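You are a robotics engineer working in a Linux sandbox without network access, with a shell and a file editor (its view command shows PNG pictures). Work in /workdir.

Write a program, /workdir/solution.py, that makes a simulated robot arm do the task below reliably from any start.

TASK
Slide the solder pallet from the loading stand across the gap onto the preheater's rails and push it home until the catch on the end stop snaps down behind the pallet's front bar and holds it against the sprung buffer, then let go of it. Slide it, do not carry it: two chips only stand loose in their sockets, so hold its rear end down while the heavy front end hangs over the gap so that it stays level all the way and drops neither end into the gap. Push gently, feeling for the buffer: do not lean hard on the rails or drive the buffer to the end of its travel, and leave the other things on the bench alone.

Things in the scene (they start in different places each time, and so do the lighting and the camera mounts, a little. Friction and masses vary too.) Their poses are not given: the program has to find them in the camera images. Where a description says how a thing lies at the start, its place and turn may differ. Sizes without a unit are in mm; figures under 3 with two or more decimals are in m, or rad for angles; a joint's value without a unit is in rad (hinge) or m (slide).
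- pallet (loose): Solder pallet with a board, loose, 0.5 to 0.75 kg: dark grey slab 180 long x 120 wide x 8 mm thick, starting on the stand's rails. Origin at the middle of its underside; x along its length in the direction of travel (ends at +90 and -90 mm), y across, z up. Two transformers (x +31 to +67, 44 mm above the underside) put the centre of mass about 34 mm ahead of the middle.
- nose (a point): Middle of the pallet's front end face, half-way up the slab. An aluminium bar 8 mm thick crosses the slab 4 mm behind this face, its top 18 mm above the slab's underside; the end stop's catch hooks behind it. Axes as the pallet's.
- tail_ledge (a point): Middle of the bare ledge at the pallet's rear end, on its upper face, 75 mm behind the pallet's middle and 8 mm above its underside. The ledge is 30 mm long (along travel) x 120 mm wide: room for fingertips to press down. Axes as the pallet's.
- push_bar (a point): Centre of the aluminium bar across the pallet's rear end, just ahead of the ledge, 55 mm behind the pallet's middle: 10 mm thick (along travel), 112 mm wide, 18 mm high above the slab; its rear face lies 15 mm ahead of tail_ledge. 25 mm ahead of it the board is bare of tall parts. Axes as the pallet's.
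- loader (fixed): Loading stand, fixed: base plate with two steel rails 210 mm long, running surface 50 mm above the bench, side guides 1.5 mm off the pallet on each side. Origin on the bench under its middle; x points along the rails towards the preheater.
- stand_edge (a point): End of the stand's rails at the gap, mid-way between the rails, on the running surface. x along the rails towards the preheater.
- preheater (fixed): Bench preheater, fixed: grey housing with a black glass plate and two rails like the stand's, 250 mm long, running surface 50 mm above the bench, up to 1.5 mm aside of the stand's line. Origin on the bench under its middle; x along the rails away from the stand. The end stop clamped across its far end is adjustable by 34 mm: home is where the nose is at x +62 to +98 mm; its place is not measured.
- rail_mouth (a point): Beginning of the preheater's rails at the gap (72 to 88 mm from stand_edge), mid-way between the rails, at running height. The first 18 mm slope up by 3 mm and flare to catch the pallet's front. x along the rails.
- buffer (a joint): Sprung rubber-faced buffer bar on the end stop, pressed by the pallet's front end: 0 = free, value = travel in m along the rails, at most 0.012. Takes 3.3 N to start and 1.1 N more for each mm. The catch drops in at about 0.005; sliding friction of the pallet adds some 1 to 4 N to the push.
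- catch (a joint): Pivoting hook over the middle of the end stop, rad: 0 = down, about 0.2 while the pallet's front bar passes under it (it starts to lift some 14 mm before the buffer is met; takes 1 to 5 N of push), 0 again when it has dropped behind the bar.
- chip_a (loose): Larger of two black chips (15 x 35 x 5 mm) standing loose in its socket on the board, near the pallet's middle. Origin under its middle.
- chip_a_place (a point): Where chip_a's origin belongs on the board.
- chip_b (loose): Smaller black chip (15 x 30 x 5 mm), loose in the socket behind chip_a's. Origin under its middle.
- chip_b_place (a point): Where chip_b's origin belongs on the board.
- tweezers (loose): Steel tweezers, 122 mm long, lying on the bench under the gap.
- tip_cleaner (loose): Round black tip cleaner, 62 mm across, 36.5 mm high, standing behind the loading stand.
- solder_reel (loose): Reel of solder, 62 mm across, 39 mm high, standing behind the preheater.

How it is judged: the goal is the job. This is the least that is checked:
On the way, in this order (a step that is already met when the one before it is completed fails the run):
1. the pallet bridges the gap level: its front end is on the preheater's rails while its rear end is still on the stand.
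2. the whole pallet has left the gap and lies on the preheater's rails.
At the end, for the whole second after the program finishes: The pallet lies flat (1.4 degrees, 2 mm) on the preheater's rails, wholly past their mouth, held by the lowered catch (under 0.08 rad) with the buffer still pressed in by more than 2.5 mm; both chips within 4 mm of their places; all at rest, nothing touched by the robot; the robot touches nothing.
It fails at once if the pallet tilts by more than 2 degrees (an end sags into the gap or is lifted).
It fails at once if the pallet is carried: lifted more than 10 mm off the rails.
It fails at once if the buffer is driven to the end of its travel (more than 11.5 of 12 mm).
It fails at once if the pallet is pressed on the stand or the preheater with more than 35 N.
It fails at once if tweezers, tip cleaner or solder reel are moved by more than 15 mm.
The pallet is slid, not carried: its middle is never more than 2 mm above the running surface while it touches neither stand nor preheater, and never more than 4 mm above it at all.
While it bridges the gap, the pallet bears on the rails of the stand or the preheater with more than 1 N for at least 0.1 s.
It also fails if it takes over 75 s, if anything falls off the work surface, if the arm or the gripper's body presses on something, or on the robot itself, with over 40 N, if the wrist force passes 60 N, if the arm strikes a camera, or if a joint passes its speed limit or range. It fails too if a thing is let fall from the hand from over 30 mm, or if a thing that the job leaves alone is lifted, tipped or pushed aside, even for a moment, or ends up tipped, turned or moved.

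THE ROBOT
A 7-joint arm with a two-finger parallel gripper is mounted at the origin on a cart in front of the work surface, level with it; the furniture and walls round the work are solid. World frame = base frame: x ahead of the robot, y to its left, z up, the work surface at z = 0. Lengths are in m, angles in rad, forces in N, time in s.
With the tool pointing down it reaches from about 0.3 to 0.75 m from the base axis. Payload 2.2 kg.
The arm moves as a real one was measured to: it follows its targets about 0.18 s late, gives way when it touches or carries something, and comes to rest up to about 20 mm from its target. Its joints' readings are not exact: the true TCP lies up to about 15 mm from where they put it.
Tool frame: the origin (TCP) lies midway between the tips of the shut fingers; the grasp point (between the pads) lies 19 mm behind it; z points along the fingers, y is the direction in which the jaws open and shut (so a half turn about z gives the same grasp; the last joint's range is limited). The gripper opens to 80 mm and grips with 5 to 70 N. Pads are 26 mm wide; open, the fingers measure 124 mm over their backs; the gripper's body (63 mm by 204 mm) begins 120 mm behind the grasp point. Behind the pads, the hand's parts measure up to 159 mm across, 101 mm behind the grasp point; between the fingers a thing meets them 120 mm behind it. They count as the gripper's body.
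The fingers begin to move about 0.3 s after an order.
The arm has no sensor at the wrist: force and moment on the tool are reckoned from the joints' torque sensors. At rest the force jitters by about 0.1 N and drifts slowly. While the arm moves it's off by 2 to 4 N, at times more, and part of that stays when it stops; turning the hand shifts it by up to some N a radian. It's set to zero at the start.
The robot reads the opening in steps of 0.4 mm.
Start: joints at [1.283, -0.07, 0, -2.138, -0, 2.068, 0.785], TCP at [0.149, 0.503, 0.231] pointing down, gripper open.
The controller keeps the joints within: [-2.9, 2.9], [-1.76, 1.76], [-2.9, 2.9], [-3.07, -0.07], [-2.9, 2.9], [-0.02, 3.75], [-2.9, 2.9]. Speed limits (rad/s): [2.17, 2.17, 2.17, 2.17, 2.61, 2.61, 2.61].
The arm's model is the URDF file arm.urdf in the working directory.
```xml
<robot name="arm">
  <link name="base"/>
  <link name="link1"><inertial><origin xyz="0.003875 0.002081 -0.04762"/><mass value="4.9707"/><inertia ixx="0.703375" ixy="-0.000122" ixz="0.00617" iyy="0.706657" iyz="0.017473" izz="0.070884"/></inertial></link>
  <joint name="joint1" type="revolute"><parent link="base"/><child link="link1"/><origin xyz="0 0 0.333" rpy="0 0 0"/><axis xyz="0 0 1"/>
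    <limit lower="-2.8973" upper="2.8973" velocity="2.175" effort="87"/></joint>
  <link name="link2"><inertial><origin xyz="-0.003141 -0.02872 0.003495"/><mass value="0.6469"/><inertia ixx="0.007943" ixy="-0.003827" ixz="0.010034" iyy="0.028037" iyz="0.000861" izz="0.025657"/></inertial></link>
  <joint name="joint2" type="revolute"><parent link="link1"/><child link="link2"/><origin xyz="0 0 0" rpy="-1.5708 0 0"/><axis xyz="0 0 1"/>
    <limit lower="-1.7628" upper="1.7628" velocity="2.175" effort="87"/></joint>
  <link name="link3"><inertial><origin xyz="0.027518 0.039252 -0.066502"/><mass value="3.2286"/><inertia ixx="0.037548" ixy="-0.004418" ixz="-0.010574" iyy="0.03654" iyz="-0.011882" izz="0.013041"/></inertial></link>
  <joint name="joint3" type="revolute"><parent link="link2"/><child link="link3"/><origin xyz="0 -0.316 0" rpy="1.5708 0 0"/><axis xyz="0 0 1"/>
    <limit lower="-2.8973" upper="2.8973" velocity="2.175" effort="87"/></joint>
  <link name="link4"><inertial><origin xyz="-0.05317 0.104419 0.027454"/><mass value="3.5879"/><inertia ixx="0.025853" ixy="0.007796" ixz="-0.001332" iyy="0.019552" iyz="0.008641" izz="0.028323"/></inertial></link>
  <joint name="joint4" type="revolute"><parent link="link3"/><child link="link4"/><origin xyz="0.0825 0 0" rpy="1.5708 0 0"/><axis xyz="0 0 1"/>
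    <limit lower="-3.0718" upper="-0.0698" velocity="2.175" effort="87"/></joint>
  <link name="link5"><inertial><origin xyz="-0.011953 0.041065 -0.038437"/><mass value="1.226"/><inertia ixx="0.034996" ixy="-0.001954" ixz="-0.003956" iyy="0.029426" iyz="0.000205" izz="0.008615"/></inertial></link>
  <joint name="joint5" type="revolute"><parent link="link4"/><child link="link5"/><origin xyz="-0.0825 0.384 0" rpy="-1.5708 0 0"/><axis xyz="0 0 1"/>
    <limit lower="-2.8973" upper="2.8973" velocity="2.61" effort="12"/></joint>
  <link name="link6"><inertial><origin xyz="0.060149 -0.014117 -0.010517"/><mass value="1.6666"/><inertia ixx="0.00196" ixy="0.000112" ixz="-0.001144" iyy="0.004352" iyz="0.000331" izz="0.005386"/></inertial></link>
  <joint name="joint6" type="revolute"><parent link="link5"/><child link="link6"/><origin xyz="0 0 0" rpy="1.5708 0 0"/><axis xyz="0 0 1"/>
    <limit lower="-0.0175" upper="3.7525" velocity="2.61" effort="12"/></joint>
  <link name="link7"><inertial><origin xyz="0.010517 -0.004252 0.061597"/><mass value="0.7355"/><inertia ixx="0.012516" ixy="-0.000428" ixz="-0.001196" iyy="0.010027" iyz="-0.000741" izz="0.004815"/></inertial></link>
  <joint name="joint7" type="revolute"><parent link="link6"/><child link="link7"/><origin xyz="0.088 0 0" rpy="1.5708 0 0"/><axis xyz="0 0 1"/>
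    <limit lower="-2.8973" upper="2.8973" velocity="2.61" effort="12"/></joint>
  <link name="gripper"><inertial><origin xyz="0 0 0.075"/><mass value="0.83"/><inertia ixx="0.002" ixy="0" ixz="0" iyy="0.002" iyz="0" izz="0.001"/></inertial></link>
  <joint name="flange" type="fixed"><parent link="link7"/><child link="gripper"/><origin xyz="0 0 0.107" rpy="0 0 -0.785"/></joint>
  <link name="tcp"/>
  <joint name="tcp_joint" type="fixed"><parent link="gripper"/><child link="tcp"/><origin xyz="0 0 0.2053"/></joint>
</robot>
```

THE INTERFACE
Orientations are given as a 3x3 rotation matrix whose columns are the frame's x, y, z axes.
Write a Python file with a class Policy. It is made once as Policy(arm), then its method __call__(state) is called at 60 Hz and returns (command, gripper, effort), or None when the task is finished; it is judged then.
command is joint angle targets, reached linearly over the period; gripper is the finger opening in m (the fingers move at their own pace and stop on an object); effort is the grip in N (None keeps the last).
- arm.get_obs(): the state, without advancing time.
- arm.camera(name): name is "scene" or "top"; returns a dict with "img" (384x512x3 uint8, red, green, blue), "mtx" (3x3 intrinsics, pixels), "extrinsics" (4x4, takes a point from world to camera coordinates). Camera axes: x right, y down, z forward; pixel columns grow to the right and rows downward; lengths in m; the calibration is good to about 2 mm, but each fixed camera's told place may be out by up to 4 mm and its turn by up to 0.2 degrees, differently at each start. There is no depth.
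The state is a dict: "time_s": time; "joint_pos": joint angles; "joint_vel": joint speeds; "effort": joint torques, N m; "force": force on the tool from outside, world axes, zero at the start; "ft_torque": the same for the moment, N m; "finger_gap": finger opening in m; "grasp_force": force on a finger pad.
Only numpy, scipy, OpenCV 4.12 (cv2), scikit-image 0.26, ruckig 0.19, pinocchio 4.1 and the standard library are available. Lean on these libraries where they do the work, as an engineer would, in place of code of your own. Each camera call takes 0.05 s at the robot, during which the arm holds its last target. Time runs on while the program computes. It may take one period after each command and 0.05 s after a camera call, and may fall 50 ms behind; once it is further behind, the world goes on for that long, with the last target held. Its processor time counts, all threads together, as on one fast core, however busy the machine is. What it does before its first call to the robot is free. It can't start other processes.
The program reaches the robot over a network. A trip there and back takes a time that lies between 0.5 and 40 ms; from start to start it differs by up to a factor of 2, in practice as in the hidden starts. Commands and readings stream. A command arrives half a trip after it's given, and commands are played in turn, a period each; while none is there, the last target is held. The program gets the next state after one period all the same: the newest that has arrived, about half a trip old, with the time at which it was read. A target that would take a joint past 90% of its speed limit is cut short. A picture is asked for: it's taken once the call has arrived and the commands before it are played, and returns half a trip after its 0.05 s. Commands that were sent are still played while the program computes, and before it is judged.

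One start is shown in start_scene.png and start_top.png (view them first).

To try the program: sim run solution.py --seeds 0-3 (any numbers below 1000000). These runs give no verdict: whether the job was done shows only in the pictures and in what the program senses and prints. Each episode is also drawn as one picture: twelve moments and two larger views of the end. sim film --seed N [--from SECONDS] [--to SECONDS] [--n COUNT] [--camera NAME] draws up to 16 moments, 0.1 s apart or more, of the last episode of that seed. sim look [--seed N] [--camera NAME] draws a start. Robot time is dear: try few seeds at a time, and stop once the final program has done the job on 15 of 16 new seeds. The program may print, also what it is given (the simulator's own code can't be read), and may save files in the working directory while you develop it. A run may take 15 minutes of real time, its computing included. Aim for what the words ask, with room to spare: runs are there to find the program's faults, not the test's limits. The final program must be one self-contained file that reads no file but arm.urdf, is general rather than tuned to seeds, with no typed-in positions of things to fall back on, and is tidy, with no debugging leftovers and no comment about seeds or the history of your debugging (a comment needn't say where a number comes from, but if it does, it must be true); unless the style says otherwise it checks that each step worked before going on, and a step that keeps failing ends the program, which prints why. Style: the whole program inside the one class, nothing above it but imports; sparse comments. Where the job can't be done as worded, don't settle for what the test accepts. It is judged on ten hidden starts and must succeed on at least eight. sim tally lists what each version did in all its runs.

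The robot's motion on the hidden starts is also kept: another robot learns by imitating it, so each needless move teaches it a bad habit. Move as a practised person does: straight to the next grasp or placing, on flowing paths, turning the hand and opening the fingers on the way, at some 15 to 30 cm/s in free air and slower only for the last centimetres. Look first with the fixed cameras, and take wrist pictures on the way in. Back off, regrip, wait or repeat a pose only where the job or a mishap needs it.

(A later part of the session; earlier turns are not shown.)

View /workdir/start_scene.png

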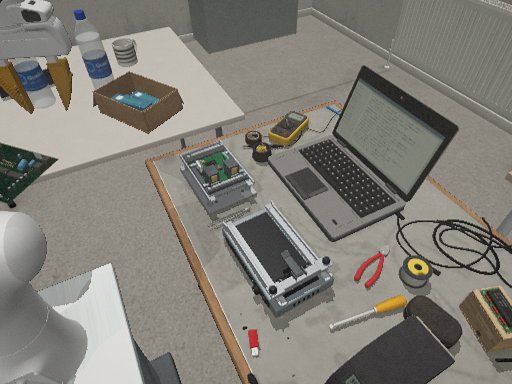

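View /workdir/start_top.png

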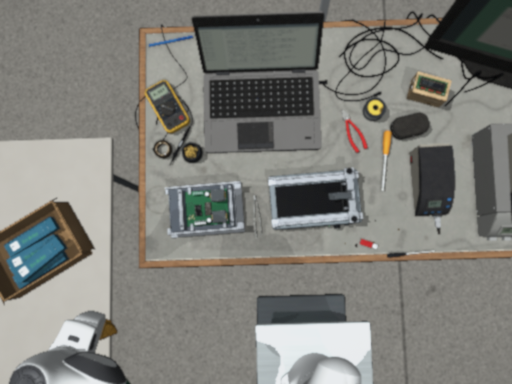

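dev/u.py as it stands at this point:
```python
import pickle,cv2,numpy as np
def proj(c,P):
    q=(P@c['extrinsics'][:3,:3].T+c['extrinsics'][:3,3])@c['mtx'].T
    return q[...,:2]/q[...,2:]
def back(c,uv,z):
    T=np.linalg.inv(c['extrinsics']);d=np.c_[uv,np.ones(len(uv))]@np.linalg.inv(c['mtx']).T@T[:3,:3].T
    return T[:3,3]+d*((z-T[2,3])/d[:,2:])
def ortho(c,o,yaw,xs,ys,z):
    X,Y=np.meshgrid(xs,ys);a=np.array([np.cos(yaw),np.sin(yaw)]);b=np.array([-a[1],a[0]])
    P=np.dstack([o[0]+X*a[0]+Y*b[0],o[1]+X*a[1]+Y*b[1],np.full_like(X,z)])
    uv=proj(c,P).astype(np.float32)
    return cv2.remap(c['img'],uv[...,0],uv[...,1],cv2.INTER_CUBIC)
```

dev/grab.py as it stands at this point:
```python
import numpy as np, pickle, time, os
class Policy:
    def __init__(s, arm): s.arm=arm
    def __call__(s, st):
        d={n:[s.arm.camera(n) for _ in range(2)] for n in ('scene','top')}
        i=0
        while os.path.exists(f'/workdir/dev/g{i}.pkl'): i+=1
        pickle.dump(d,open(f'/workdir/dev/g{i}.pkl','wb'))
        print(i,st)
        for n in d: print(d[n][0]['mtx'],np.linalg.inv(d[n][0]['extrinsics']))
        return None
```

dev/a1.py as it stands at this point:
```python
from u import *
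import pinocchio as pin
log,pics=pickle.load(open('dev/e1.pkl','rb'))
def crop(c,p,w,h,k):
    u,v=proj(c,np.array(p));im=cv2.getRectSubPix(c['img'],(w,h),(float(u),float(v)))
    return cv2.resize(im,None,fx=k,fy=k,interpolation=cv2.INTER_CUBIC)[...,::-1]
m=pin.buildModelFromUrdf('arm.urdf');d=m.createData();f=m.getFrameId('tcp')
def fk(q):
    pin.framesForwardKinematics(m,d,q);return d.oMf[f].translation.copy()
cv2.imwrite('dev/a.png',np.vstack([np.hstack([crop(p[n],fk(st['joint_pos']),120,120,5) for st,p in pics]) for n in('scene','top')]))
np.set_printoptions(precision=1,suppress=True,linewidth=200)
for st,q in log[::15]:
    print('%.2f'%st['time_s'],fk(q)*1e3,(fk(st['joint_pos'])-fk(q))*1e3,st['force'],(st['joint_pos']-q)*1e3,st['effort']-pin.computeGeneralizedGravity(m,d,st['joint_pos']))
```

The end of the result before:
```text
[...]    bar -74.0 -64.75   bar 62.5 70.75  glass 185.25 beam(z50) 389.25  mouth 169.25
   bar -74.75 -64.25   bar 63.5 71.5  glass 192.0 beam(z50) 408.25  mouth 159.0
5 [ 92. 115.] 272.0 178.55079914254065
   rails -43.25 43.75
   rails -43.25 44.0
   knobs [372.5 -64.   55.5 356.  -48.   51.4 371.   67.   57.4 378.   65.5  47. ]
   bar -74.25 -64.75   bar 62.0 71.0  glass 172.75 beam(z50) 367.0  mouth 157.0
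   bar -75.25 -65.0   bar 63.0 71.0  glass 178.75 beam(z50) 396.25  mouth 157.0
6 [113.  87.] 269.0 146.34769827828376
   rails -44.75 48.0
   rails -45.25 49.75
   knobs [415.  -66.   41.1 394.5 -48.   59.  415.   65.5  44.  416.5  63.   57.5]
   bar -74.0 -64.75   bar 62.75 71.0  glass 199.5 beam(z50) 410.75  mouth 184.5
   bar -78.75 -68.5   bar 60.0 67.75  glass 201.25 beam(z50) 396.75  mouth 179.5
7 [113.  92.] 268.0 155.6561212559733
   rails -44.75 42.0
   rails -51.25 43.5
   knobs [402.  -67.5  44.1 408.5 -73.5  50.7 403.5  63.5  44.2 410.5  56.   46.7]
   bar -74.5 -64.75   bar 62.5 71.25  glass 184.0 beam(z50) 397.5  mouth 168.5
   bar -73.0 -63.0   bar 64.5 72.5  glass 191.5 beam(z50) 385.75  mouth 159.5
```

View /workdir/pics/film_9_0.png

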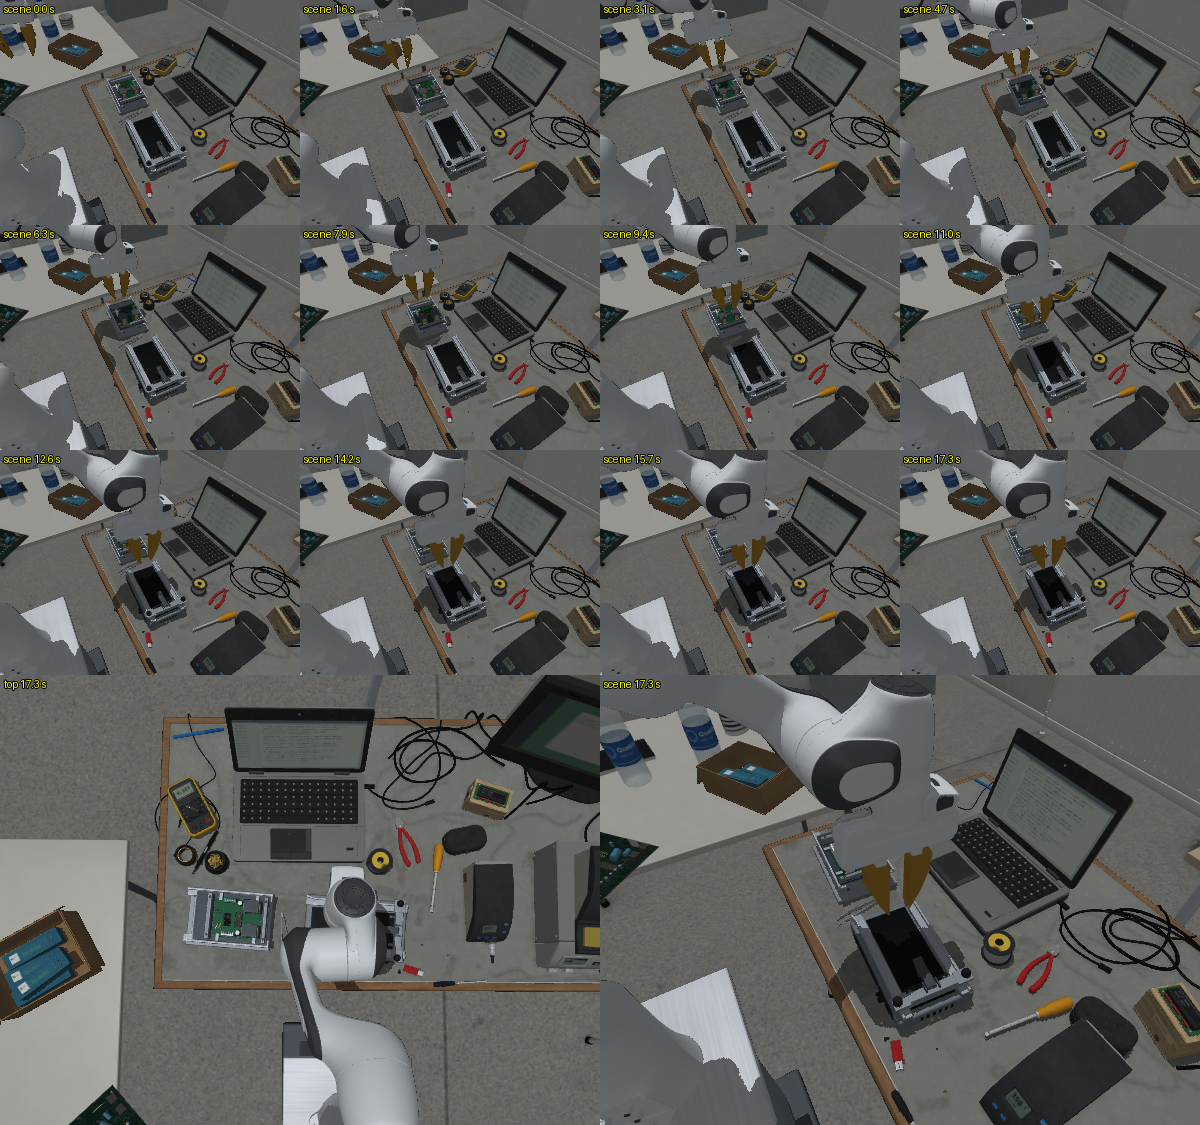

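```bash
cd /workdir; cat > solution.py <<'E'
import cv2
import numpy as np
import pinocchio as pin
from scipy.interpolate import BPoly
from scipy.ndimage import gaussian_filter, gaussian_filter1d, map_coordinates


class Policy:
    DT = 1 / 60
    RAIL_Z, LEDGE_Z, BOARD_Z = 0.050, 0.058, 0.060
    PUSH_BAR_Z, FRONT_BAR_Z, KNOB_Z = 0.076, 0.068, 0.077
    LEDGE_X, PUSH_BAR_X, BOARD_X, FRONT_BAR_X, NOSE_X = -0.075, -0.055, 0.015, 0.082, 0.090
    MOUTH_TO_GLASS = 0.016
    PUSH_X = -0.066
    OPENING, TILT = 0.040, 0.28
    LAG, KP, KI, KF = 0.2, 1.0, 4.0, 0.005
    PRESS = 12.0

    class Failure(Exception):
        pass

    def __init__(self, arm):
        self.arm = arm
        self.model = pin.buildModelFromUrdf("arm.urdf")
        self.data = self.model.createData()
        self.tcp = self.model.getFrameId("tcp")
        self.origin, self.axes = np.zeros(3), np.eye(3)
        self.bias = np.zeros(3)
        self.trim = np.zeros(6)
        self.tare = np.zeros(3)
        self.smooth_force = np.zeros(3)
        self.steps = self.job()

    def __call__(self, state):
        self.state = state
        self.smooth_force += 0.3 * (state["force"] - self.smooth_force)
        try:
            return next(self.steps), self.OPENING, 20.0
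        except StopIteration:
            return None
        except self.Failure as why:
            print("Stopped:", why)
            return None

    def job(self):
        self.q = self.state["joint_pos"].copy()
        self.survey(self.arm.camera("top"))
        yield from self.reach()
        yield from self.touch_down()
        yield from self.cross_gap()
        yield from self.push_home()
        yield from self.let_go()

    # Vision

    @staticmethod
    def span(low, high, step=0.0005):
        return np.arange(low, high + step / 2, step)

    def aim(self, yaw):
        self.axes = pin.rpy.rpyToMatrix(0, 0, yaw)

    def rectify(self, view, xs, ys, z):
        x, y = np.meshgrid(xs, ys, indexing="ij")
        world = np.dstack([x, y, np.full_like(x, z)]) @ self.axes.T + self.origin
        pose = view["extrinsics"]
        u, v, w = np.moveaxis((world @ pose[:3, :3].T + pose[:3, 3]) @ view["mtx"].T, 2, 0)
        return cv2.remap(view["img"].astype(np.float32), np.float32(u / w), np.float32(v / w), cv2.INTER_LINEAR)

    def grey(self, view, xs, ys, z):
        return self.rectify(view, xs, ys, z).mean(2)

    def find_board(self, view):
        xs, ys = self.span(0.2, 0.8, 0.002), self.span(-0.6, 0.6, 0.002)
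        red, green, blue = cv2.split(self.rectify(view, xs, ys, self.BOARD_Z))
        mask = np.uint8(green - np.maximum(red, blue) > 15)
        mask = cv2.morphologyEx(mask, cv2.MORPH_CLOSE, np.ones((15, 15)))
        for outline in cv2.findContours(mask, cv2.RETR_EXTERNAL, cv2.CHAIN_APPROX_SIMPLE)[0]:
            (j, i), size, _ = cv2.minAreaRect(outline)
            if np.allclose(0.002 * np.sort(size), [0.091, 0.114], atol=0.018):
                return np.array([xs[0] + 0.002 * i, ys[0] + 0.002 * j, 0])
        raise self.Failure("the pallet's board is not in view")

    def find_heading(self, view):
        xs, ys = self.span(0.22, 0.33, 0.01), np.array([-0.052, 0.052, -0.03, 0.03, -0.015, 0.015])
        polar = np.radians(np.arange(360))
        contrast = []
        for yaw in polar:
            self.aim(yaw)
            lanes = np.median(self.grey({**view}, xs, ys, self.RAIL_Z), axis=0)
            contrast.append(lanes[:2].min() - lanes[2:].max())
        if max(contrast) < 50:
            raise self.Failure("the preheater's rails are not in view")
        return polar[np.argmax(contrast)]

    def midline(self, view, xs, half_width, z):
        ys = self.span(-0.008, 0.008, 0.00025)
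        left = self.grey(view, xs, ys + half_width, z).mean(0)
        right = self.grey(view, xs, ys - half_width, z).mean(0)
        return np.mean([ys[gaussian_filter1d(side, 4, order=1).argmax()] for side in (left, -right)])

    def find_bar(self, view, near, reach, width, z):
        xs = self.span(near - reach - width, near + reach + width, 0.00025)
        lanes = self.span(0.016, 0.044, 0.002)
        slope = gaussian_filter1d(np.log(self.grey(view, xs, np.r_[-lanes, lanes], z) + 5).mean(1), 5, order=1)
        n = round(width / 0.00025)
        rise, fall = slope[:-n], -slope[n:]
        return xs[np.argmax(rise + fall - 0.5 * abs(rise - fall))] + width / 2

    def find_knobs(self, view, near, reach):
        xs, knobs = self.span(near - reach - 0.015, near + reach + 0.015), []
        for side in (-0.066, 0.066):
            ys = self.span(side - 0.025, side + 0.025)
            patch = self.grey(view, xs, ys, self.KNOB_Z)
            spot = (gaussian_filter(patch, 14) - gaussian_filter(patch, 8))[30:-30, 30:-30]
            i, j = np.unravel_index(spot.argmax(), spot.shape)
            knobs.append([xs[30 + i], ys[30 + j]])
        if np.abs(np.subtract(*knobs) + [0, 0.132]).max() > 0.008:
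            raise self.Failure("the end stop is not in view")
        return np.mean(knobs, axis=0)

    def survey(self, view):
        view = {**view, "img": view["img"]}
        self.origin = self.find_board(view)
        yaw = self.find_heading(view)
        self.aim(yaw)
        middle = self.find_bar(view, self.PUSH_BAR_X - self.BOARD_X, 0.012, 0.010, self.PUSH_BAR_Z) - self.PUSH_BAR_X
        self.origin += middle * self.axes[:, 0]
        xs = self.span(0.14, 0.26)
        glass = self.grey(view, xs, self.span(-0.03, 0.03, 0.002), self.RAIL_Z).mean(1)
        self.mouth = xs[gaussian_filter1d(glass, 3, order=1).argmin()] - self.MOUTH_TO_GLASS
        knobs = self.find_knobs(view, self.mouth + 0.225, 0.03)
        self.stop = knobs[0]
        line = [knobs, (0, self.midline(view, self.span(-0.085, 0.07, 0.002), 0.061, self.LEDGE_Z))]
        for x in self.mouth + np.array([0.06, 0.14]):
            line.append((x, self.midline(view, self.span(x - 0.04, x + 0.04, 0.002), 0.044, self.RAIL_Z)))
        slope, offset = np.polyfit(*np.transpose(line), 1)
        self.origin += offset * self.axes[:, 1]
        self.aim(yaw + slope)
        self.line = line

    def find_fingertips(self, view, guess):
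        xs, tips = self.span(guess[0] - 0.05, guess[0] + 0.03), []
        ys = self.span(guess[1] - 0.06, guess[1] + 0.06)
        red, green, blue = cv2.split(self.rectify(view, xs, ys, guess[2]))
        mask = np.uint8((red - blue > 0.3 * red + 5) & (green > 0.68 * red) & (green < red))
        _, labels, stats, _ = cv2.connectedComponentsWithStats(mask)
        for label in 1 + np.argsort(-stats[1:, cv2.CC_STAT_AREA])[:2]:
            i, j = np.nonzero(labels == label)
            tips.append([xs[i.max()], ys[j[i > i.max() - 4]].mean()])
        if len(tips) < 2 or np.abs(np.abs(np.subtract(*tips)) - [0, self.OPENING + 0.004]).max() > 0.01:
            return None
        return np.r_[np.mean(tips, axis=0), guess[2]]

    # Arm

    def pose(self, q):
        pin.framesForwardKinematics(self.model, self.data, q)
        frame = self.data.oMf[self.tcp]
        return self.axes.T @ (frame.translation - self.origin) + self.bias, self.axes.T @ frame.rotation

    @property
    def tip(self):
        return self.pose(self.state["joint_pos"])[0]

    @property
    def force(self):
        return self.axes.T @ self.smooth_force - self.tare

    def solve(self, position, rotation):
        for _ in range(2):
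            p, r = self.pose(self.q)
            error = np.r_[self.axes @ (position - p), self.axes @ pin.log3(rotation @ r.T), -self.q[2]]
            jacobian = pin.computeFrameJacobian(self.model, self.data, self.q, self.tcp, pin.LOCAL_WORLD_ALIGNED)
            self.q = self.q + np.linalg.solve(np.vstack([jacobian, np.eye(7)[2]]), error)
        return self.q

    def servo(self, velocity, spin=np.zeros(3), press=None):
        self.velocity = np.array(velocity, float)
        self.goal = self.goal + self.velocity * self.DT
        self.attitude = pin.exp3(spin * self.DT) @ self.attitude
        p, r = self.pose(self.state["joint_pos"])
        if press is not None:
            self.trim[2] += self.goal[2] - p[2] - self.KF * (press - self.force[2]) * self.DT
            self.goal[2] = p[2]
        error = np.r_[self.goal - p, pin.log3(self.attitude @ r.T)]
        self.trim += self.KI * error * self.DT * [1, 1, 1, 0.5, 0.5, 0.5]
        lead = self.LAG * np.r_[velocity, spin] + self.KP * error + self.trim
        if np.linalg.norm(self.force) > 32:
            raise self.Failure("the hand is pressing too hard on something")
        return self.solve(self.goal + lead[:3], pin.exp3(lead[3:]) @ self.attitude)

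    def travel(self, target, duration, end_velocity=np.zeros(3), turn=np.zeros(3)):
        rest = np.zeros(3)
        path = BPoly.from_derivatives([0, duration], [[self.goal, self.velocity, rest], [target, end_velocity, rest]])
        share = BPoly.from_derivatives([0, duration], [[0, 0, 0], [1, 0, 0]])
        times = np.linspace(0, duration, round(duration / self.DT) + 1)
        for step, part in zip(np.diff(path(times), axis=0), np.diff(share(times))):
            yield self.servo(step / self.DT, turn * part / self.DT)

    def towards(self, speed, acceleration=0.25):
        step = acceleration * self.DT
        return self.velocity + np.clip(speed - self.velocity, -step, step)

    # Steps

    def reach(self):
        self.goal, self.attitude = self.pose(self.q)
        self.velocity = np.zeros(3)
        grips = [pin.rpy.rpyToMatrix(0, -self.TILT, 0) @ np.diag([s, -s, -1.0]) for s in (1, -1)]
        turn = min((pin.log3(grip @ self.attitude.T) for grip in grips), key=np.linalg.norm)
        above = np.array([self.LEDGE_X, 0, self.LEDGE_Z + 0.055])
        yield from self.travel(above, 0.5 + np.linalg.norm(above - self.goal) / 0.22, np.array([0, 0, -0.05]), turn)

    def touch_down(self):
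        view = self.arm.camera("top")
        yield self.servo(self.velocity)
        seen = self.find_fingertips(view, self.tip)
        if seen is None:
            raise self.Failure("the fingertips are not in view")
        shift = seen - self.tip
        self.bias += shift
        self.goal += shift
        yield from self.travel(np.array([self.LEDGE_X, 0, self.LEDGE_Z + 0.022]), 0.65, np.array([0, 0, -0.035]))
        self.tare += self.force
        while self.force[2] < 4:
            if self.tip[2] < self.LEDGE_Z - 0.022:
                raise self.Failure("the fingertips did not meet the ledge")
            yield self.servo(self.velocity)
        self.trim[2] += self.LAG * self.velocity[2] + self.KP * (self.goal[2] - self.tip[2])
        self.velocity[2] = 0

    @property
    def nose(self):
        return self.tip[0] - self.PUSH_X + self.NOSE_X

    def cross_gap(self):
        while self.nose < self.mouth + 0.022:
            yield self.servo(self.towards([0.06, 0, 0], 0.1), press=self.PRESS)
        while self.force[2] > 2 and self.nose < self.mouth + 0.07:
            yield self.servo(self.towards([0.045, 0, 0]), press=-2)
        self.goal[2] += 0.003

    def push_home(self):
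        while self.nose < self.stop - 0.055:
            yield self.servo(self.towards([0.06, 0, 0]))
        while -self.force[0] < 14 and self.nose < self.stop - 0.005:
            yield self.servo(self.towards([0.01, 0, 0], 0.1))
        for _ in range(30):
            yield self.servo([0, 0, 0])

    def let_go(self):
        yield from self.travel(self.goal + [-0.02, 0, 0.002], 0.8, np.array([-0.03, 0, 0.03]))
        yield from self.travel(self.goal + [-0.02, 0, 0.07], 0.8)
E
cat > dev/wrap.py <<'E'

import pickle, os
Base = Policy
class Policy(Base):
    def __init__(s, arm):
        s.log=[];s.pics=[];s.real=arm;s.k=0
        class A:
            def camera(_,n):
                v=arm.camera(n);s.pics.append((s.state['time_s'],n,v,s.tip.copy()));return v
        super().__init__(A())
    def __call__(s, st):
        r=super().__call__(st);s.k+=1
        g=s.steps;name=g.gi_yieldfrom.gi_code.co_name if g.gi_yieldfrom else ''
        if hasattr(s,'goal'):
            p,R=s.pose(st['joint_pos'])
            s.log.append(dict(t=st['time_s'],ph=name,tip=p,goal=s.goal.copy(),F=s.force,raw=s.axes.T@st['force']-s.tare,trim=s.trim.copy(),rot=pin.log3(R@s.attitude.T),q=st['joint_pos'],cmd=s.q.copy(),M=st['ft_torque']))
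            if EXTRA and name=='push_home' and s.nose>s.stop-.05 and s.k%EXTRA==0: s.arm.camera('scene');s.arm.camera('top')
        if r is None:
            s.arm.camera('scene');s.arm.camera('top')
            i=0
            while os.path.exists(f'/workdir/dev/r{i}.pkl'): i+=1
            at={k:v for k,v in s.__dict__.items() if isinstance(v,(float,np.ndarray,list,int)) and k not in('log','pics')}
            pickle.dump((s.log,s.pics,at),open(f'/workdir/dev/r{i}.pkl','wb'));print('log',i,'bias',s.bias.round(4))
        return r
E
sed -i 's/return cv2.remap(view\["img"\].astype(np.float32), np.float32(u \/ w), np.float32(v \/ w), cv2.INTER_LINEAR)/return np.float32(cv2.remap(view["img"], np.float32(u \/ w), np.float32(v \/ w), cv2.INTER_LINEAR))/' solution.py
cat > dev/t1.py <<'E'
import sys,time;sys.path.insert(0,'.')
from u import *
from solution import Policy
np.set_printoptions(precision=1,suppress=True,linewidth=220)
for i in range(8):
    d=pickle.load(open(f'dev/g{i}.pkl','rb'));p=Policy(None);t=time.time();p.survey(d['top'][0])
    print('%.3f'%(time.time()-t),p.origin*1e3,np.degrees(np.arctan2(*p.axes[1::-1,0])).round(2),round(p.mouth,4),round(p.stop-p.mouth,4),np.array(p.line)[:,1]*1e3,p.find_bar(d['top'][0],.082,.01,.008,.068))
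    if i==0:
        log,pics=pickle.load(open('dev/e1.pkl','rb'));g=p.pose(pics[0][0]['joint_pos'])[0];print(g*1e3,p.find_fingertips(pics[0][1]['top'],g)*1e3)
E
python dev/t1.py
```

```text
0.054 [495.7 289.    0. ] -94.42 0.18 0.228 [-1.2  1.6 -0.4 -1. ] 0.08175000000000002
[-78.  -6. 119.] [-70.5 -13.1 119. ]
0.043 [478.1 239.1   0. ] -86.93 0.179 0.2265 [-0.5 -0.6  0.3  0.6] 0.08150000000000002
0.036 [490.8 278.7   0. ] -89.05 0.184 0.227 [-2.2 -1.4 -0.6 -0.5] 0.08325000000000002
0.036 [482.8 265.5   0. ] -89.26 0.1765 0.2345 [-1.   0.4 -1.2 -2.2] 0.08200000000000002
0.037 [463.2 281.6   0. ] -87.54 0.1835 0.226 [-3.   0.4 -3.  -3.7] 0.08100000000000002
0.037 [488.2 260.    0. ] -87.66 0.171 0.2165 [2.8 0.8 2.3 3.1] 0.08100000000000002
0.038 [491.1 262.7   0. ] -91.02 0.198 0.233 [0.  0.5 1.5 1.1] 0.08150000000000002
0.036 [477.5 303.4   0. ] -92.32 0.1825 0.236 [-1.5  0.8 -0.5 -1.2] 0.08150000000000002
```

```bash
cd /workdir; cat > dev/go.sh <<'E'
(cat solution.py; echo "EXTRA=${2:-0}"; cat dev/wrap.py) > dev/cur.py; sim run dev/cur.py --seeds $1
E
cat > dev/show.py <<'E'
import sys
from u import *
np.set_printoptions(precision=1,suppress=True,linewidth=220,formatter={'float':lambda x:'%6.1f'%x})
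log,pics,at=pickle.load(open(f'dev/r{sys.argv[1]}.pkl','rb'));n=int(sys.argv[2])
t0,t1=map(float,sys.argv[3:5]) if len(sys.argv)>3 else (0,99)
print(at['mouth'],at['stop'],[(round(p[0],2),p[1]) for p in pics])
for l in log[::n]:
    if t0<=l['t']<=t1: print('%5.2f %-10s'%(l['t'],l['ph']),l['tip']*1e3,(l['goal']-l['tip'])*1e3,l['F'],l['trim'][:3]*1e3,np.degrees(l['rot']))
E
sh dev/go.sh 0 30; python dev/show.py 0 6
```

```text
seed 0: ran (17.17 s)
  peaks (forces smoothed over 0.04 s; joint_speed as a share of its limit): {'wrist_N': 18.22, 'joint_speed': 0.26}
  printed:
    log 0 bias [ 0.006  -0.0086  0.    ]
seed 0 drawn, picture: /workdir/pics/film_10_0.png
1 run
0.18000000000000005 0.40825 [(0.0, 'top'), (2.37, 'top'), (9.12, 'scene'), (9.12, 'top'), (9.78, 'scene'), (9.78, 'top'), (10.44, 'scene'), (10.44, 'top'), (11.1, 'scene'), (11.1, 'top'), (11.76, 'scene'), (11.76, 'top'), (12.42, 'scene'), (12.42, 'top'), (13.07, 'scene'), (13.07, 'top'), (13.73, 'scene'), (13.73, 'top'), (15.71, 'scene'), (15.71, 'top')]
 0.00 reach      [-186.9 -362.0  228.8] [   0.0    0.0   -0.0] [   0.0    0.0    0.0] [   0.0    0.0   -0.0] [   0.0    0.0   -0.0]
 0.17 reach      [-186.9 -362.0  228.8] [   0.1    0.4   -0.1] [   0.0    0.0   -0.0] [   0.0    0.1   -0.0] [   0.0    0.0   -0.0]
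 0.27 reach      [-186.8 -362.0  228.3] [   0.7    2.6   -0.0] [   0.2   -0.1   -0.0] [   0.2    0.7   -0.0] [   0.0    0.1   -0.1]
 0.37 reach      [-186.4 -361.3  227.2] [   1.9    6.9    0.1] [   0.6   -0.7    0.1] [   0.7    2.7   -0.0] [  -0.0    0.2   -0.3]
 0.47 reach      [-184.9 -356.0  225.6] [   3.0   10.1    0.0] [   0.7   -1.7   -0.3] [   1.8    6.3    0.0] [  -0.0    0.4   -0.8]
 0.57 reach      [-181.0 -342.2  223.0] [   2.9    8.6    0.1] [   0.3   -2.0   -0.8] [   3.0   10.2    0.0] [  -0.0    0.6   -0.7]
 0.67 reach      [-173.5 -320.8  218.9] [   0.4    3.5    0.8] [  -0.0   -1.1   -0.6] [   3.7   12.5    0.2] [  -0.1    0.8   -0.6]
 0.77 reach      [-163.7 -296.3  214.2] [  -3.2   -1.0    1.3] [  -0.7   -0.6   -1.4] [   3.0   12.7    0.7] [  -0.0    0.6   -0.6]
 0.87 reach      [-155.7 -273.2  209.9] [  -4.0   -0.8    0.6] [  -0.4   -0.3   -0.2] [   1.4   12.2    1.1] [   0.0    0.4   -0.6]
 0.97 reach      [-150.3 -250.8  205.4] [  -1.3    2.8   -0.8] [  -0.0   -0.7   -0.7] [   0.3   12.6    1.0] [   0.1    0.5   -0.5]
 1.07 reach      [-144.4 -224.8  199.7] [   1.4    4.8   -1.5] [  -0.8   -1.1   -0.6] [   0.5   14.3    0.5] [   0.2    0.5   -0.2]
 1.17 reach      [-135.2 -193.0  192.0] [   1.3    2.2   -0.7] [  -0.8   -1.7   -1.1] [   1.2   15.8    0.0] [   0.3    0.4   -0.1]
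 1.27 reach      [-123.3 -158.2  183.0] [  -1.6   -3.2    1.0] [  -0.1   -0.5   -0.7] [   1.0   15.4    0.1] [   0.2    0.2   -0.2]
 1.37 reach      [-111.6 -125.5  174.0] [  -4.3   -7.0    2.5] [   0.2   -0.9   -0.7] [  -0.3   13.2    0.9] [   0.0    0.1   -0.4]
 1.47 reach      [-103.2  -98.7  166.1] [  -4.3   -6.4    2.8] [  -0.5   -0.1   -1.8] [  -2.1   10.4    2.0] [  -0.1    0.1   -0.3]
 1.57 reach      [ -98.3  -77.2  159.6] [  -1.4   -2.7    1.7] [  -0.3   -1.2   -1.6] [  -3.2    8.6    2.9] [   0.0    0.0   -0.1]
 1.67 reach      [ -94.6  -58.0  153.8] [   1.8    0.4    0.0] [  -1.4   -0.8   -2.0] [  -3.0    8.3    3.1] [   0.2   -0.1    0.1]
 1.77 reach      [ -89.5  -38.6  147.4] [   2.5   -0.3   -0.6] [  -1.6   -1.2   -2.7] [  -2.0    8.5    3.0] [   0.2   -0.1    0.2]
 1.87 reach      [ -82.5  -19.7  139.5] [   0.2   -4.2    0.6] [  -0.9   -0.5   -2.2] [  -1.5    7.5    2.9] [   0.1   -0.1    0.1]
 1.97 reach      [ -76.1   -5.0  130.8] [  -2.9   -7.8    2.9] [  -0.9    0.6   -2.6] [  -2.2    4.9    3.7] [  -0.1   -0.1   -0.1]
 2.07 reach      [ -73.2    1.7  123.6] [  -3.5   -7.3    4.3] [  -0.8    0.5   -3.5] [  -3.6    1.7    5.3] [  -0.3   -0.2   -0.2]
 2.17 reach      [ -74.7    1.2  119.3] [  -0.8   -2.8    3.0] [  -1.2   -0.5   -4.2] [  -4.4   -0.2    6.8] [  -0.4   -0.3   -0.1]
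 2.27 reach      [ -77.7   -1.9  118.1] [   2.7    1.7   -0.9] [  -1.4   -1.9   -3.8] [  -3.9   -0.2    7.2] [  -0.4   -0.4    0.3]
 2.37 touch_down [ -79.4   -3.5  117.6] [   4.4    3.5   -5.5] [  -1.7   -2.6   -3.2] [  -2.4    1.0    5.7] [  -0.4   -0.4    0.5]
 2.54 touch_down [ -72.0   -9.8  109.6] [   2.9    1.5   -2.5] [  -1.0   -2.0   -3.0] [  -0.9    1.8    4.5] [  -0.4   -0.3    0.5]
 2.64 touch_down [ -70.2   -8.7  103.0] [   0.1    1.6   -1.4] [  -0.6   -1.0   -2.9] [  -0.4    2.4    3.7] [  -0.5   -0.3    0.4]
 2.74 touch_down [ -70.0   -7.8   97.4] [  -1.6    2.9   -1.5] [  -0.2   -1.2   -2.9] [  -0.8    3.3    3.2] [  -0.5   -0.3    0.4]
 2.84 touch_down [ -71.4   -6.8   91.7] [  -1.8    4.3   -1.1] [   0.0   -1.5   -2.5] [  -1.6    4.8    2.6] [  -0.5   -0.2    0.6]
 2.94 touch_down [ -73.4   -4.8   85.8] [  -1.1    4.0   -0.1] [   0.1   -1.2   -2.3] [  -2.2    6.5    2.4] [  -0.4   -0.2    0.7]
 3.04 touch_down [ -75.6   -1.7   80.6] [   0.6    1.7    1.2] [  -0.7   -0.9   -2.4] [  -2.2    7.6    2.7] [  -0.4   -0.2    0.7]
 3.14 touch_down [ -76.5    0.9   76.2] [   1.5   -0.9    2.0] [   0.3    0.1   -0.2] [  -1.7    7.6    3.4] [  -0.4   -0.2    0.5]
 3.24 touch_down [ -76.2    2.0   73.6] [   1.2   -2.0    1.1] [   1.1   -0.0   -0.1] [  -1.2    7.0    4.1] [  -0.4   -0.2    0.4]
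 3.34 touch_down [ -76.5    2.5   73.1] [   1.5   -2.5   -1.9] [   1.0   -0.3    0.5] [  -0.6    6.1    3.9] [  -0.3   -0.1    0.3]
 3.44 touch_down [ -76.8    2.5   71.8] [   1.8   -2.5   -4.1] [   1.0   -0.6    1.0] [   0.1    5.1    2.5] [  -0.2   -0.0    0.3]
 3.54 touch_down [ -76.3    1.7   67.7] [   1.3   -1.7   -3.5] [   0.3   -1.3    1.4] [   0.7    4.2    0.9] [  -0.1    0.0    0.3]
 3.64 touch_down [ -75.3    0.6   61.2] [   0.3   -0.6   -0.4] [   0.8   -1.6    1.3] [   1.0    3.8    0.2] [  -0.2   -0.1    0.2]
 3.74 cross_gap  [ -75.5    1.1   60.4] [   0.8   -1.1    0.0] [   1.1   -3.6    8.2] [   1.2    3.5   -8.4] [   0.0   -0.1    0.2]
 3.84 cross_gap  [ -75.4    1.1   60.4] [   2.2   -1.0    0.0] [   1.1   -3.4    6.7] [   1.8    3.0  -10.9] [   0.0   -0.1    0.2]
 3.94 cross_gap  [ -75.3    1.0   60.1] [   4.5   -0.9    0.0] [   0.6   -3.1    7.9] [   3.2    2.7  -13.0] [   0.0   -0.1    0.2]
 4.04 cross_gap  [ -74.8    1.2   59.7] [   7.4   -1.2    0.0] [  -1.3   -4.5   10.8] [   5.6    2.2  -13.8] [   0.1    0.0    0.2]
 4.14 cross_gap  [ -74.2    1.3   59.6] [  11.2   -1.2    0.0] [  -4.3   -5.5   11.8] [   9.4    1.8  -14.0] [   0.3    0.4    0.2]
 4.24 cross_gap  [ -73.0    1.6   59.6] [  15.5   -1.6    0.0] [  -7.4   -4.5   11.6] [  14.9    1.2  -14.1] [   0.7    1.0    0.2]
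 4.34 cross_gap  [ -67.2    3.0   59.5] [  15.6   -3.0    0.0] [  -9.5   -4.6   11.2] [  21.4    0.2  -14.3] [   0.9    1.4   -0.2]
 4.44 cross_gap  [ -55.8    2.6   59.5] [  10.2   -2.6    0.0] [  -9.4   -4.6   10.7] [  26.5   -0.9  -14.9] [   0.7    1.2   -0.7]
 4.54 cross_gap  [ -42.4    2.5   59.4] [   2.9   -2.5    0.0] [  -8.2   -4.2   12.9] [  28.8   -1.9  -14.8] [   0.6    0.6   -0.9]
 4.64 cross_gap  [ -33.5    2.2   59.4] [  -0.1   -2.2    0.0] [  -7.3   -4.2   12.9] [  29.1   -2.8  -14.3] [   0.6    0.5   -0.7]
 4.74 cross_gap  [ -28.8    2.0   59.4] [   1.2   -1.9    0.0] [  -7.3   -3.5   12.4] [  29.3   -3.6  -14.1] [   0.7    0.6   -0.4]
 4.84 cross_gap  [ -24.5    1.8   59.4] [   2.9   -1.8    0.0] [  -7.3   -2.8   12.0] [  30.2   -4.3  -14.1] [   0.8    0.6   -0.3]
 4.94 cross_gap  [ -18.6    1.8   59.4] [   3.1   -1.8    0.0] [  -8.0   -2.9   11.8] [  31.5   -5.0  -14.1] [   0.7    0.4   -0.4]
 5.04 cross_gap  [ -11.5    1.8   59.4] [   1.9   -1.8    0.0] [  -7.9   -3.4   11.9] [  32.5   -5.7  -14.2] [   0.5    0.3   -0.4]
 5.14 cross_gap  [  -4.0    1.7   59.3] [   0.4   -1.7    0.0] [  -7.3   -3.4   12.2] [  32.9   -6.4  -14.1] [   0.4    0.3   -0.4]
 5.24 cross_gap  [   3.3    1.5   59.3] [  -0.8   -1.5    0.0] [  -6.5   -3.5   12.8] [  32.8   -7.0  -13.8] [   0.4    0.3   -0.3]
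 5.34 cross_gap  [   9.7    1.3   59.4] [  -1.2   -1.3    0.0] [  -6.6   -2.6   12.1] [  32.3   -7.6  -13.6] [   0.5    0.2   -0.3]
 5.44 cross_gap  [  15.2    1.2   59.4] [  -0.7   -1.1    0.0] [  -6.4   -2.1   12.2] [  31.9   -8.0  -13.5] [   0.4    0.1   -0.2]
 5.54 cross_gap  [  20.4    1.1   59.3] [   0.1   -1.0    0.0] [  -6.3   -1.8   11.9] [  31.8   -8.5  -13.5] [   0.4    0.1   -0.2]
 5.64 cross_gap  [  26.1    1.1   59.3] [   0.3   -1.1    0.0] [  -6.8   -2.3   11.8] [  31.9   -8.9  -13.5] [   0.3    0.1   -0.2]
 5.74 cross_gap  [  31.9    1.0   59.3] [   0.5   -1.0    0.0] [  -6.8   -1.7   11.9] [  32.1   -9.3  -13.6] [   0.3    0.2   -0.2]
 5.84 cross_gap  [  37.4    1.0   59.3] [   1.0   -0.9    0.0] [  -8.0   -1.9   11.7] [  32.4   -9.7  -13.7] [   0.3    0.2   -0.1]
 5.94 cross_gap  [  44.1    0.8   59.3] [   0.3   -0.8    0.0] [  -7.2   -1.2   11.6] [  32.7  -10.0  -13.8] [   0.3    0.1    0.0]
 6.04 cross_gap  [  51.3    0.8   59.3] [  -1.8   -0.7    0.0] [  -7.5   -1.5   11.9] [  32.4  -10.3   -8.0] [   0.2   -0.0   -0.0]
 6.14 cross_gap  [  57.4    0.6   59.5] [  -3.3   -0.5    0.0] [  -7.4   -1.2   10.0] [  31.2  -10.6   -1.7] [   0.1   -0.0   -0.1]
 6.24 cross_gap  [  62.7   -0.2   60.0] [  -4.1    0.3    0.0] [  -5.4   -0.2    6.7] [  29.7  -10.6    2.8] [  -0.1   -0.1   -0.1]
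 6.34 cross_gap  [  67.1   -1.1   60.6] [  -4.0    1.2    0.0] [  -4.8   -0.0    4.2] [  28.0  -10.3    5.8] [  -0.2   -0.3   -0.0]
 6.44 cross_gap  [  71.3   -2.0   61.4] [  -3.8    2.0    0.0] [  -4.1   -0.1    3.3] [  26.5   -9.6    7.8] [  -0.3   -0.4   -0.0]
 6.54 cross_gap  [  75.6   -2.4   62.9] [  -3.5    2.5    0.0] [  -3.1   -0.9    3.0] [  25.0   -8.7    8.9] [  -0.4   -0.4   -0.1]
 6.64 push_home  [  82.4   -2.7   63.8] [  -5.6    2.7    2.9] [  -2.8   -1.4    1.3] [  23.2   -7.6   10.0] [  -0.5   -0.6   -0.2]
 6.74 push_home  [  87.5   -2.7   64.3] [  -4.9    2.8    2.4] [  -2.6   -1.2   -0.5] [  21.0   -6.5   11.0] [  -0.7   -0.6   -0.2]
 6.84 push_home  [  91.8   -2.2   66.1] [  -3.1    2.3    0.5] [  -3.0   -1.9   -1.6] [  19.5   -5.5   11.6] [  -0.7   -0.6   -0.1]
 6.94 push_home  [  96.8   -1.6   68.6] [  -2.1    1.7   -2.0] [  -3.3   -2.3   -0.7] [  18.5   -4.7   11.2] [  -0.7   -0.5   -0.2]
 7.04 push_home  [ 102.8   -1.6   69.3] [  -2.1    1.7   -2.7] [  -2.6   -2.8   -1.0] [  17.7   -4.1   10.2] [  -0.5   -0.5   -0.2]
 7.14 push_home  [ 109.0   -1.6   67.9] [  -2.3    1.7   -1.3] [  -3.3   -3.4    0.9] [  16.8   -3.4    9.4] [  -0.4   -0.4   -0.2]
 7.24 push_home  [ 112.6   -1.6   68.1] [   0.0    1.6   -1.5] [  -4.7   -3.6    2.0] [  16.3   -2.7    8.9] [  -0.4   -0.2   -0.1]
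 7.34 push_home  [ 117.5   -1.7   68.2] [   1.2    1.8   -1.5] [  -3.5   -2.7    0.4] [  16.7   -2.0    8.3] [  -0.4   -0.2   -0.1]
 7.44 push_home  [ 123.7   -1.4   67.7] [   0.9    1.5   -1.1] [  -3.8   -3.4    1.9] [  17.1   -1.4    7.8] [  -0.4   -0.3   -0.1]
 7.54 push_home  [ 130.6    0.7   68.1] [   0.0   -0.7   -1.4] [  -3.4   -1.2    1.3] [  17.3   -1.3    7.3] [  -0.2   -0.2   -0.1]
 7.64 push_home  [ 138.4    1.8   67.7] [  -1.8   -1.7   -1.1] [  -4.4   -1.3    2.2] [  16.9   -1.9    6.8] [  -0.1   -0.1   -0.2]
 7.74 push_home  [ 143.8    0.9   68.0] [  -1.1   -0.9   -1.3] [  -4.4   -0.6    1.6] [  16.3   -2.4    6.3] [  -0.2   -0.1   -0.2]
 7.84 push_home  [ 148.8    0.3   67.8] [  -0.2   -0.3   -1.1] [  -4.3   -0.2    1.8] [  16.1   -2.6    5.8] [  -0.1   -0.2   -0.0]
 7.94 push_home  [ 153.5    0.3   67.8] [   1.2   -0.3   -1.1] [  -4.6   -0.2    2.5] [  16.3   -2.7    5.4] [   0.0   -0.1    0.0]
 8.04 push_home  [ 158.9    0.1   67.8] [   1.8   -0.1   -1.1] [  -4.8   -0.8    3.0] [  17.0   -2.8    4.9] [  -0.0   -0.0   -0.0]
 8.14 push_home  [ 165.8   -0.0   67.7] [   0.9    0.1   -1.0] [  -5.4   -1.2    3.8] [  17.5   -2.7    4.5] [  -0.1   -0.0   -0.1]
 8.24 push_home  [ 172.8   -0.2   67.6] [  -0.1    0.3   -1.0] [  -4.8   -2.3    4.5] [  17.6   -2.7    4.1] [  -0.2   -0.0   -0.1]
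 8.34 push_home  [ 178.9   -0.4   67.6] [  -0.2    0.5   -0.9] [  -4.2   -3.1    5.5] [  17.5   -2.5    3.7] [  -0.1   -0.0   -0.1]
 8.44 push_home  [ 184.0   -0.6   67.5] [   0.7    0.7   -0.9] [  -4.3   -3.7    5.6] [  17.6   -2.3    3.4] [  -0.0   -0.0   -0.0]
 8.54 push_home  [ 189.0   -0.8   67.5] [   1.7    0.8   -0.8] [  -5.0   -3.5    5.7] [  18.1   -2.0    3.0] [  -0.0    0.0    0.0]
 8.64 push_home  [ 195.1   -0.8   67.3] [   1.6    0.9   -0.7] [  -5.0   -4.0    5.3] [  18.8   -1.6    2.7] [  -0.1    0.0    0.0]
 8.74 push_home  [ 202.5   -0.6   66.7] [  -0.2    0.6   -0.1] [  -4.7   -4.0    4.8] [  19.1   -1.3    2.6] [  -0.1   -0.0    0.0]
 8.84 push_home  [ 210.1   -0.1   65.8] [  -3.3    0.1    0.8] [  -4.4   -3.6    4.2] [  18.3   -1.2    2.7] [  -0.1   -0.1   -0.0]
 8.94 push_home  [ 215.2    0.1   65.5] [  -4.8   -0.0    1.2] [  -3.7   -3.5    4.1] [  16.5   -1.2    3.2] [  -0.1   -0.1   -0.1]
 9.04 push_home  [ 216.1   -0.1   65.8] [  -3.1    0.1    0.9] [  -3.0   -3.3    3.0] [  14.9   -1.2    3.6] [  -0.1   -0.0   -0.0]
 9.30 push_home  [ 216.2   -0.1   65.7] [  -1.6    0.1    0.9] [  -2.6   -3.2    2.5] [  14.1   -1.1    3.9] [  -0.1   -0.0    0.1]
 9.40 push_home  [ 216.2   -0.1   65.7] [  -0.6    0.1    0.9] [  -2.8   -3.1    2.6] [  13.7   -1.1    4.3] [  -0.1   -0.0    0.1]
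 9.50 push_home  [ 216.2   -0.1   65.7] [   0.4    0.1    0.9] [  -2.8   -3.2    2.5] [  13.7   -1.0    4.7] [  -0.1   -0.0    0.1]
 9.60 push_home  [ 216.2   -0.1   65.8] [   1.4    0.2    0.9] [  -2.8   -3.1    2.3] [  14.1   -1.0    5.0] [  -0.1   -0.0    0.1]
 9.70 push_home  [ 216.5   -0.1   65.8] [   2.1    0.1    0.8] [  -3.3   -3.3    2.2] [  14.8   -0.9    5.4] [  -0.1   -0.0    0.1]
 9.96 push_home  [ 218.6   -0.1   65.9] [   1.0    0.2    0.8] [  -4.0   -3.6    2.3] [  15.7   -0.8    5.7] [   0.0    0.1    0.1]
10.06 push_home  [ 219.4   -0.2   65.9] [   1.1    0.2    0.8] [  -4.1   -3.8    2.5] [  16.1   -0.8    6.0] [   0.0    0.2    0.1]
10.16 push_home  [ 219.4   -0.2   65.9] [   2.2    0.2    0.7] [  -4.1   -3.6    2.5] [  16.8   -0.7    6.3] [   0.0    0.2    0.1]
10.26 push_home  [ 219.6   -0.1   65.9] [   3.0    0.2    0.7] [  -4.5   -3.7    2.5] [  17.9   -0.6    6.6] [   0.0    0.2    0.1]
10.36 push_home  [ 220.5   -0.2   65.9] [   3.1    0.2    0.7] [  -4.8   -3.7    2.5] [  19.1   -0.5    6.9] [  -0.0    0.2    0.1]
10.62 push_home  [ 223.6   -0.2   66.0] [   1.0    0.3    0.6] [  -6.0   -3.9    2.2] [  20.1   -0.4    7.1] [  -0.0    0.3    0.1]
10.72 push_home  [ 223.6   -0.3   66.0] [   2.0    0.3    0.6] [  -6.7   -3.7    2.0] [  20.8   -0.3    7.4] [   0.0    0.3    0.1]
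10.82 push_home  [ 223.6   -0.2   66.0] [   3.0    0.3    0.6] [  -6.7   -3.8    1.9] [  21.8   -0.2    7.6] [   0.0    0.3    0.1]
10.92 push_home  [ 223.9   -0.2   66.0] [   3.7    0.3    0.6] [  -7.5   -4.1    2.1] [  23.2   -0.1    7.9] [   0.0    0.3    0.1]
11.02 push_home  [ 225.6   -0.0   66.0] [   3.0    0.1    0.6] [  -6.4   -4.1    1.9] [  24.7   -0.0    8.2] [   0.0    0.2    0.1]
11.28 push_home  [ 233.5   -0.3   66.1] [  -3.9    0.4    0.5] [  -5.2   -4.5    1.2] [  24.6    0.0    8.5] [  -0.1   -0.0    0.1]
11.38 push_home  [ 233.6   -0.3   66.1] [  -3.0    0.4    0.5] [  -5.4   -4.4   -0.4] [  23.3    0.2    8.7] [  -0.1   -0.0    0.1]
11.47 push_home  [ 233.4   -0.3   66.1] [  -1.8    0.4    0.5] [  -4.6   -4.1   -0.5] [  22.4    0.3    8.9] [  -0.1   -0.0    0.1]
11.57 push_home  [ 233.4   -0.3   66.1] [  -0.8    0.4    0.5] [  -4.5   -4.1   -0.5] [  21.9    0.5    9.1] [  -0.1   -0.0    0.1]
11.68 push_home  [ 233.5   -0.3   66.1] [   0.1    0.3    0.5] [  -4.8   -4.2   -0.5] [  21.8    0.6    9.3] [  -0.1   -0.0    0.1]
11.93 push_home  [ 233.7   -0.2   66.1] [   0.9    0.2    0.5] [  -5.9   -4.5   -0.6] [  22.0    0.7    9.5] [  -0.0    0.0    0.1]
12.03 push_home  [ 233.7   -0.2   66.1] [   1.9    0.2    0.5] [  -6.6   -4.7   -0.8] [  22.6    0.8    9.7] [  -0.0    0.0    0.1]
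12.13 push_home  [ 233.9   -0.2   66.1] [   2.7    0.2    0.5] [  -7.5   -5.0   -0.8] [  23.6    0.9   10.0] [  -0.0    0.1    0.1]
12.23 push_home  [ 234.1   -0.2   66.1] [   3.5    0.2    0.5] [  -8.4   -5.3   -0.7] [  24.8    1.0   10.2] [   0.0    0.1    0.1]
12.33 push_home  [ 235.0   -0.2   66.3] [   3.6    0.2    0.4] [  -9.5   -5.7   -0.6] [  26.3    1.1   10.4] [   0.0    0.2    0.1]
12.59 push_home  [ 237.1   -0.3   66.4] [   2.5    0.3    0.2] [ -10.2   -5.9   -0.3] [  27.6    1.2   10.5] [   0.1    0.3    0.1]
12.69 push_home  [ 238.3   -0.2   66.5] [   2.3    0.3    0.2] [ -10.8   -5.6   -0.3] [  28.5    1.3   10.5] [   0.0    0.3    0.1]
12.79 push_home  [ 238.5   -0.2   66.5] [   3.1    0.3    0.2] [ -11.1   -5.5   -0.2] [  29.6    1.5   10.6] [   0.0    0.3    0.1]
12.89 push_home  [ 238.7   -0.3   66.5] [   3.9    0.3    0.2] [ -11.6   -5.4   -0.1] [  31.0    1.6   10.7] [   0.0    0.3    0.1]
12.99 push_home  [ 239.6   -0.2   66.4] [   4.0    0.3    0.2] [ -12.0   -5.5   -0.0] [  32.6    1.7   10.8] [  -0.0    0.3    0.1]
13.25 push_home  [ 241.5   -0.3   66.4] [   3.1    0.3    0.2] [ -13.2   -5.6    0.2] [  34.1    1.8   10.9] [   0.1    0.5    0.1]
13.35 push_home  [ 241.6   -0.3   66.4] [   4.0    0.4    0.2] [ -13.7   -5.7    0.2] [  35.6    1.9   11.0] [   0.1    0.5    0.1]
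13.45 push_home  [ 241.7   -0.3   66.4] [   4.8    0.3    0.2] [ -14.0   -5.9    0.2] [  37.4    2.1   11.1] [   0.1    0.5    0.1]
13.55 push_home  [ 242.4   -0.3   66.3] [   4.0    0.3    0.3] [ -14.9   -6.4    0.5] [  39.2    2.2   11.2] [   0.1    0.5    0.1]
13.65 push_home  [ 242.9   -0.3   66.3] [   3.6    0.3    0.4] [ -15.1   -6.5    0.7] [  40.6    2.3   11.3] [   0.1    0.5    0.1]
13.91 push_home  [ 243.0   -0.3   66.3] [   3.4    0.3    0.4] [ -15.2   -6.5    0.7] [  42.1    2.5   11.4] [   0.1    0.5    0.2]
14.01 push_home  [ 243.1   -0.3   66.3] [   3.3    0.3    0.4] [ -15.7   -6.8    0.8] [  43.4    2.6   11.6] [   0.1    0.5    0.1]
14.11 let_go     [ 243.2   -0.2   66.3] [   3.2    0.3    0.4] [ -16.0   -6.9    0.8] [  44.7    2.7   11.7] [   0.1    0.5    0.1]
14.21 let_go     [ 243.6   -0.2   66.3] [   2.6    0.3    0.2] [ -16.3   -7.1    0.9] [  45.9    2.8   11.8] [   0.1    0.5    0.1]
14.31 let_go     [ 243.8   -0.2   66.2] [   1.2    0.3   -0.4] [ -16.5   -7.3    1.0] [  46.6    2.9   11.8] [   0.1    0.5    0.1]
14.41 let_go     [ 243.7   -0.3   66.2] [  -1.0    0.3   -1.5] [ -15.7   -7.0    1.1] [  46.6    3.1   11.4] [   0.1    0.4    0.2]
14.51 let_go     [ 243.5   -0.3   66.2] [  -3.9    0.4   -2.4] [ -14.1   -6.6    1.3] [  45.6    3.2   10.6] [   0.1    0.3    0.4]
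14.61 let_go     [ 243.1   -0.4   66.1] [  -7.1    0.5   -2.7] [ -11.9   -6.0    0.9] [  43.2    3.4    9.5] [   0.1    0.2    0.6]
14.71 let_go     [ 241.2   -0.9   65.9] [  -8.9    0.9   -1.7] [  -9.9   -3.6    0.6] [  39.9    3.7    8.6] [   0.1    0.2    0.8]
14.81 let_go     [ 237.4   -0.9   66.2] [  -8.4    0.9    0.1] [  -7.2   -2.5   -0.2] [  36.4    4.1    8.3] [   0.2    0.2    0.8]
14.91 let_go     [ 235.5   -1.2   67.2] [  -9.6    1.3    1.9] [  -3.0   -1.6   -1.1] [  33.0    4.5    8.8] [   0.2   -0.1    0.7]
15.01 let_go     [ 235.7   -0.4   70.6] [ -12.9    0.5    2.9] [  -2.3   -2.2   -1.4] [  28.4    4.8    9.8] [  -0.0   -0.6    0.5]
15.11 let_go     [ 234.7    1.0   75.1] [ -15.4   -0.9    7.0] [   0.4   -2.8   -0.2] [  22.6    4.7   11.8] [  -0.2   -1.1    0.5]
15.21 let_go     [ 231.5    4.0   83.8] [ -15.8   -4.0   11.1] [   2.3   -2.6    0.3] [  16.2    3.7   15.7] [  -0.2   -1.5    0.5]
15.31 let_go     [ 222.9    5.6  101.2] [ -10.8   -5.6    8.7] [   2.7   -1.3   -0.4] [  10.9    1.6   19.9] [  -0.1   -1.5    0.0]
15.41 let_go     [ 212.0    4.8  127.0] [  -2.7   -4.7   -3.2] [   1.6   -1.7   -0.5] [   8.4   -0.5   20.8] [   0.2   -1.3   -0.5]
15.51 let_go     [ 204.8    2.6  152.1] [   2.6   -2.5  -18.5] [   0.4   -2.4    1.9] [   8.7   -1.9   15.9] [   0.8   -1.0   -0.6]
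15.61 let_go     [ 204.6    1.5  164.3] [   1.9   -1.4  -26.2] [   1.0   -1.8    3.0] [   9.8   -2.5    6.3] [   1.3   -0.8   -0.3]
15.71            [ 210.1   -1.4  157.9] [  -3.7    1.5  -19.3] [   0.4   -0.3    3.1] [   9.6   -2.7   -1.8] [   0.6   -1.0   -0.3]
```

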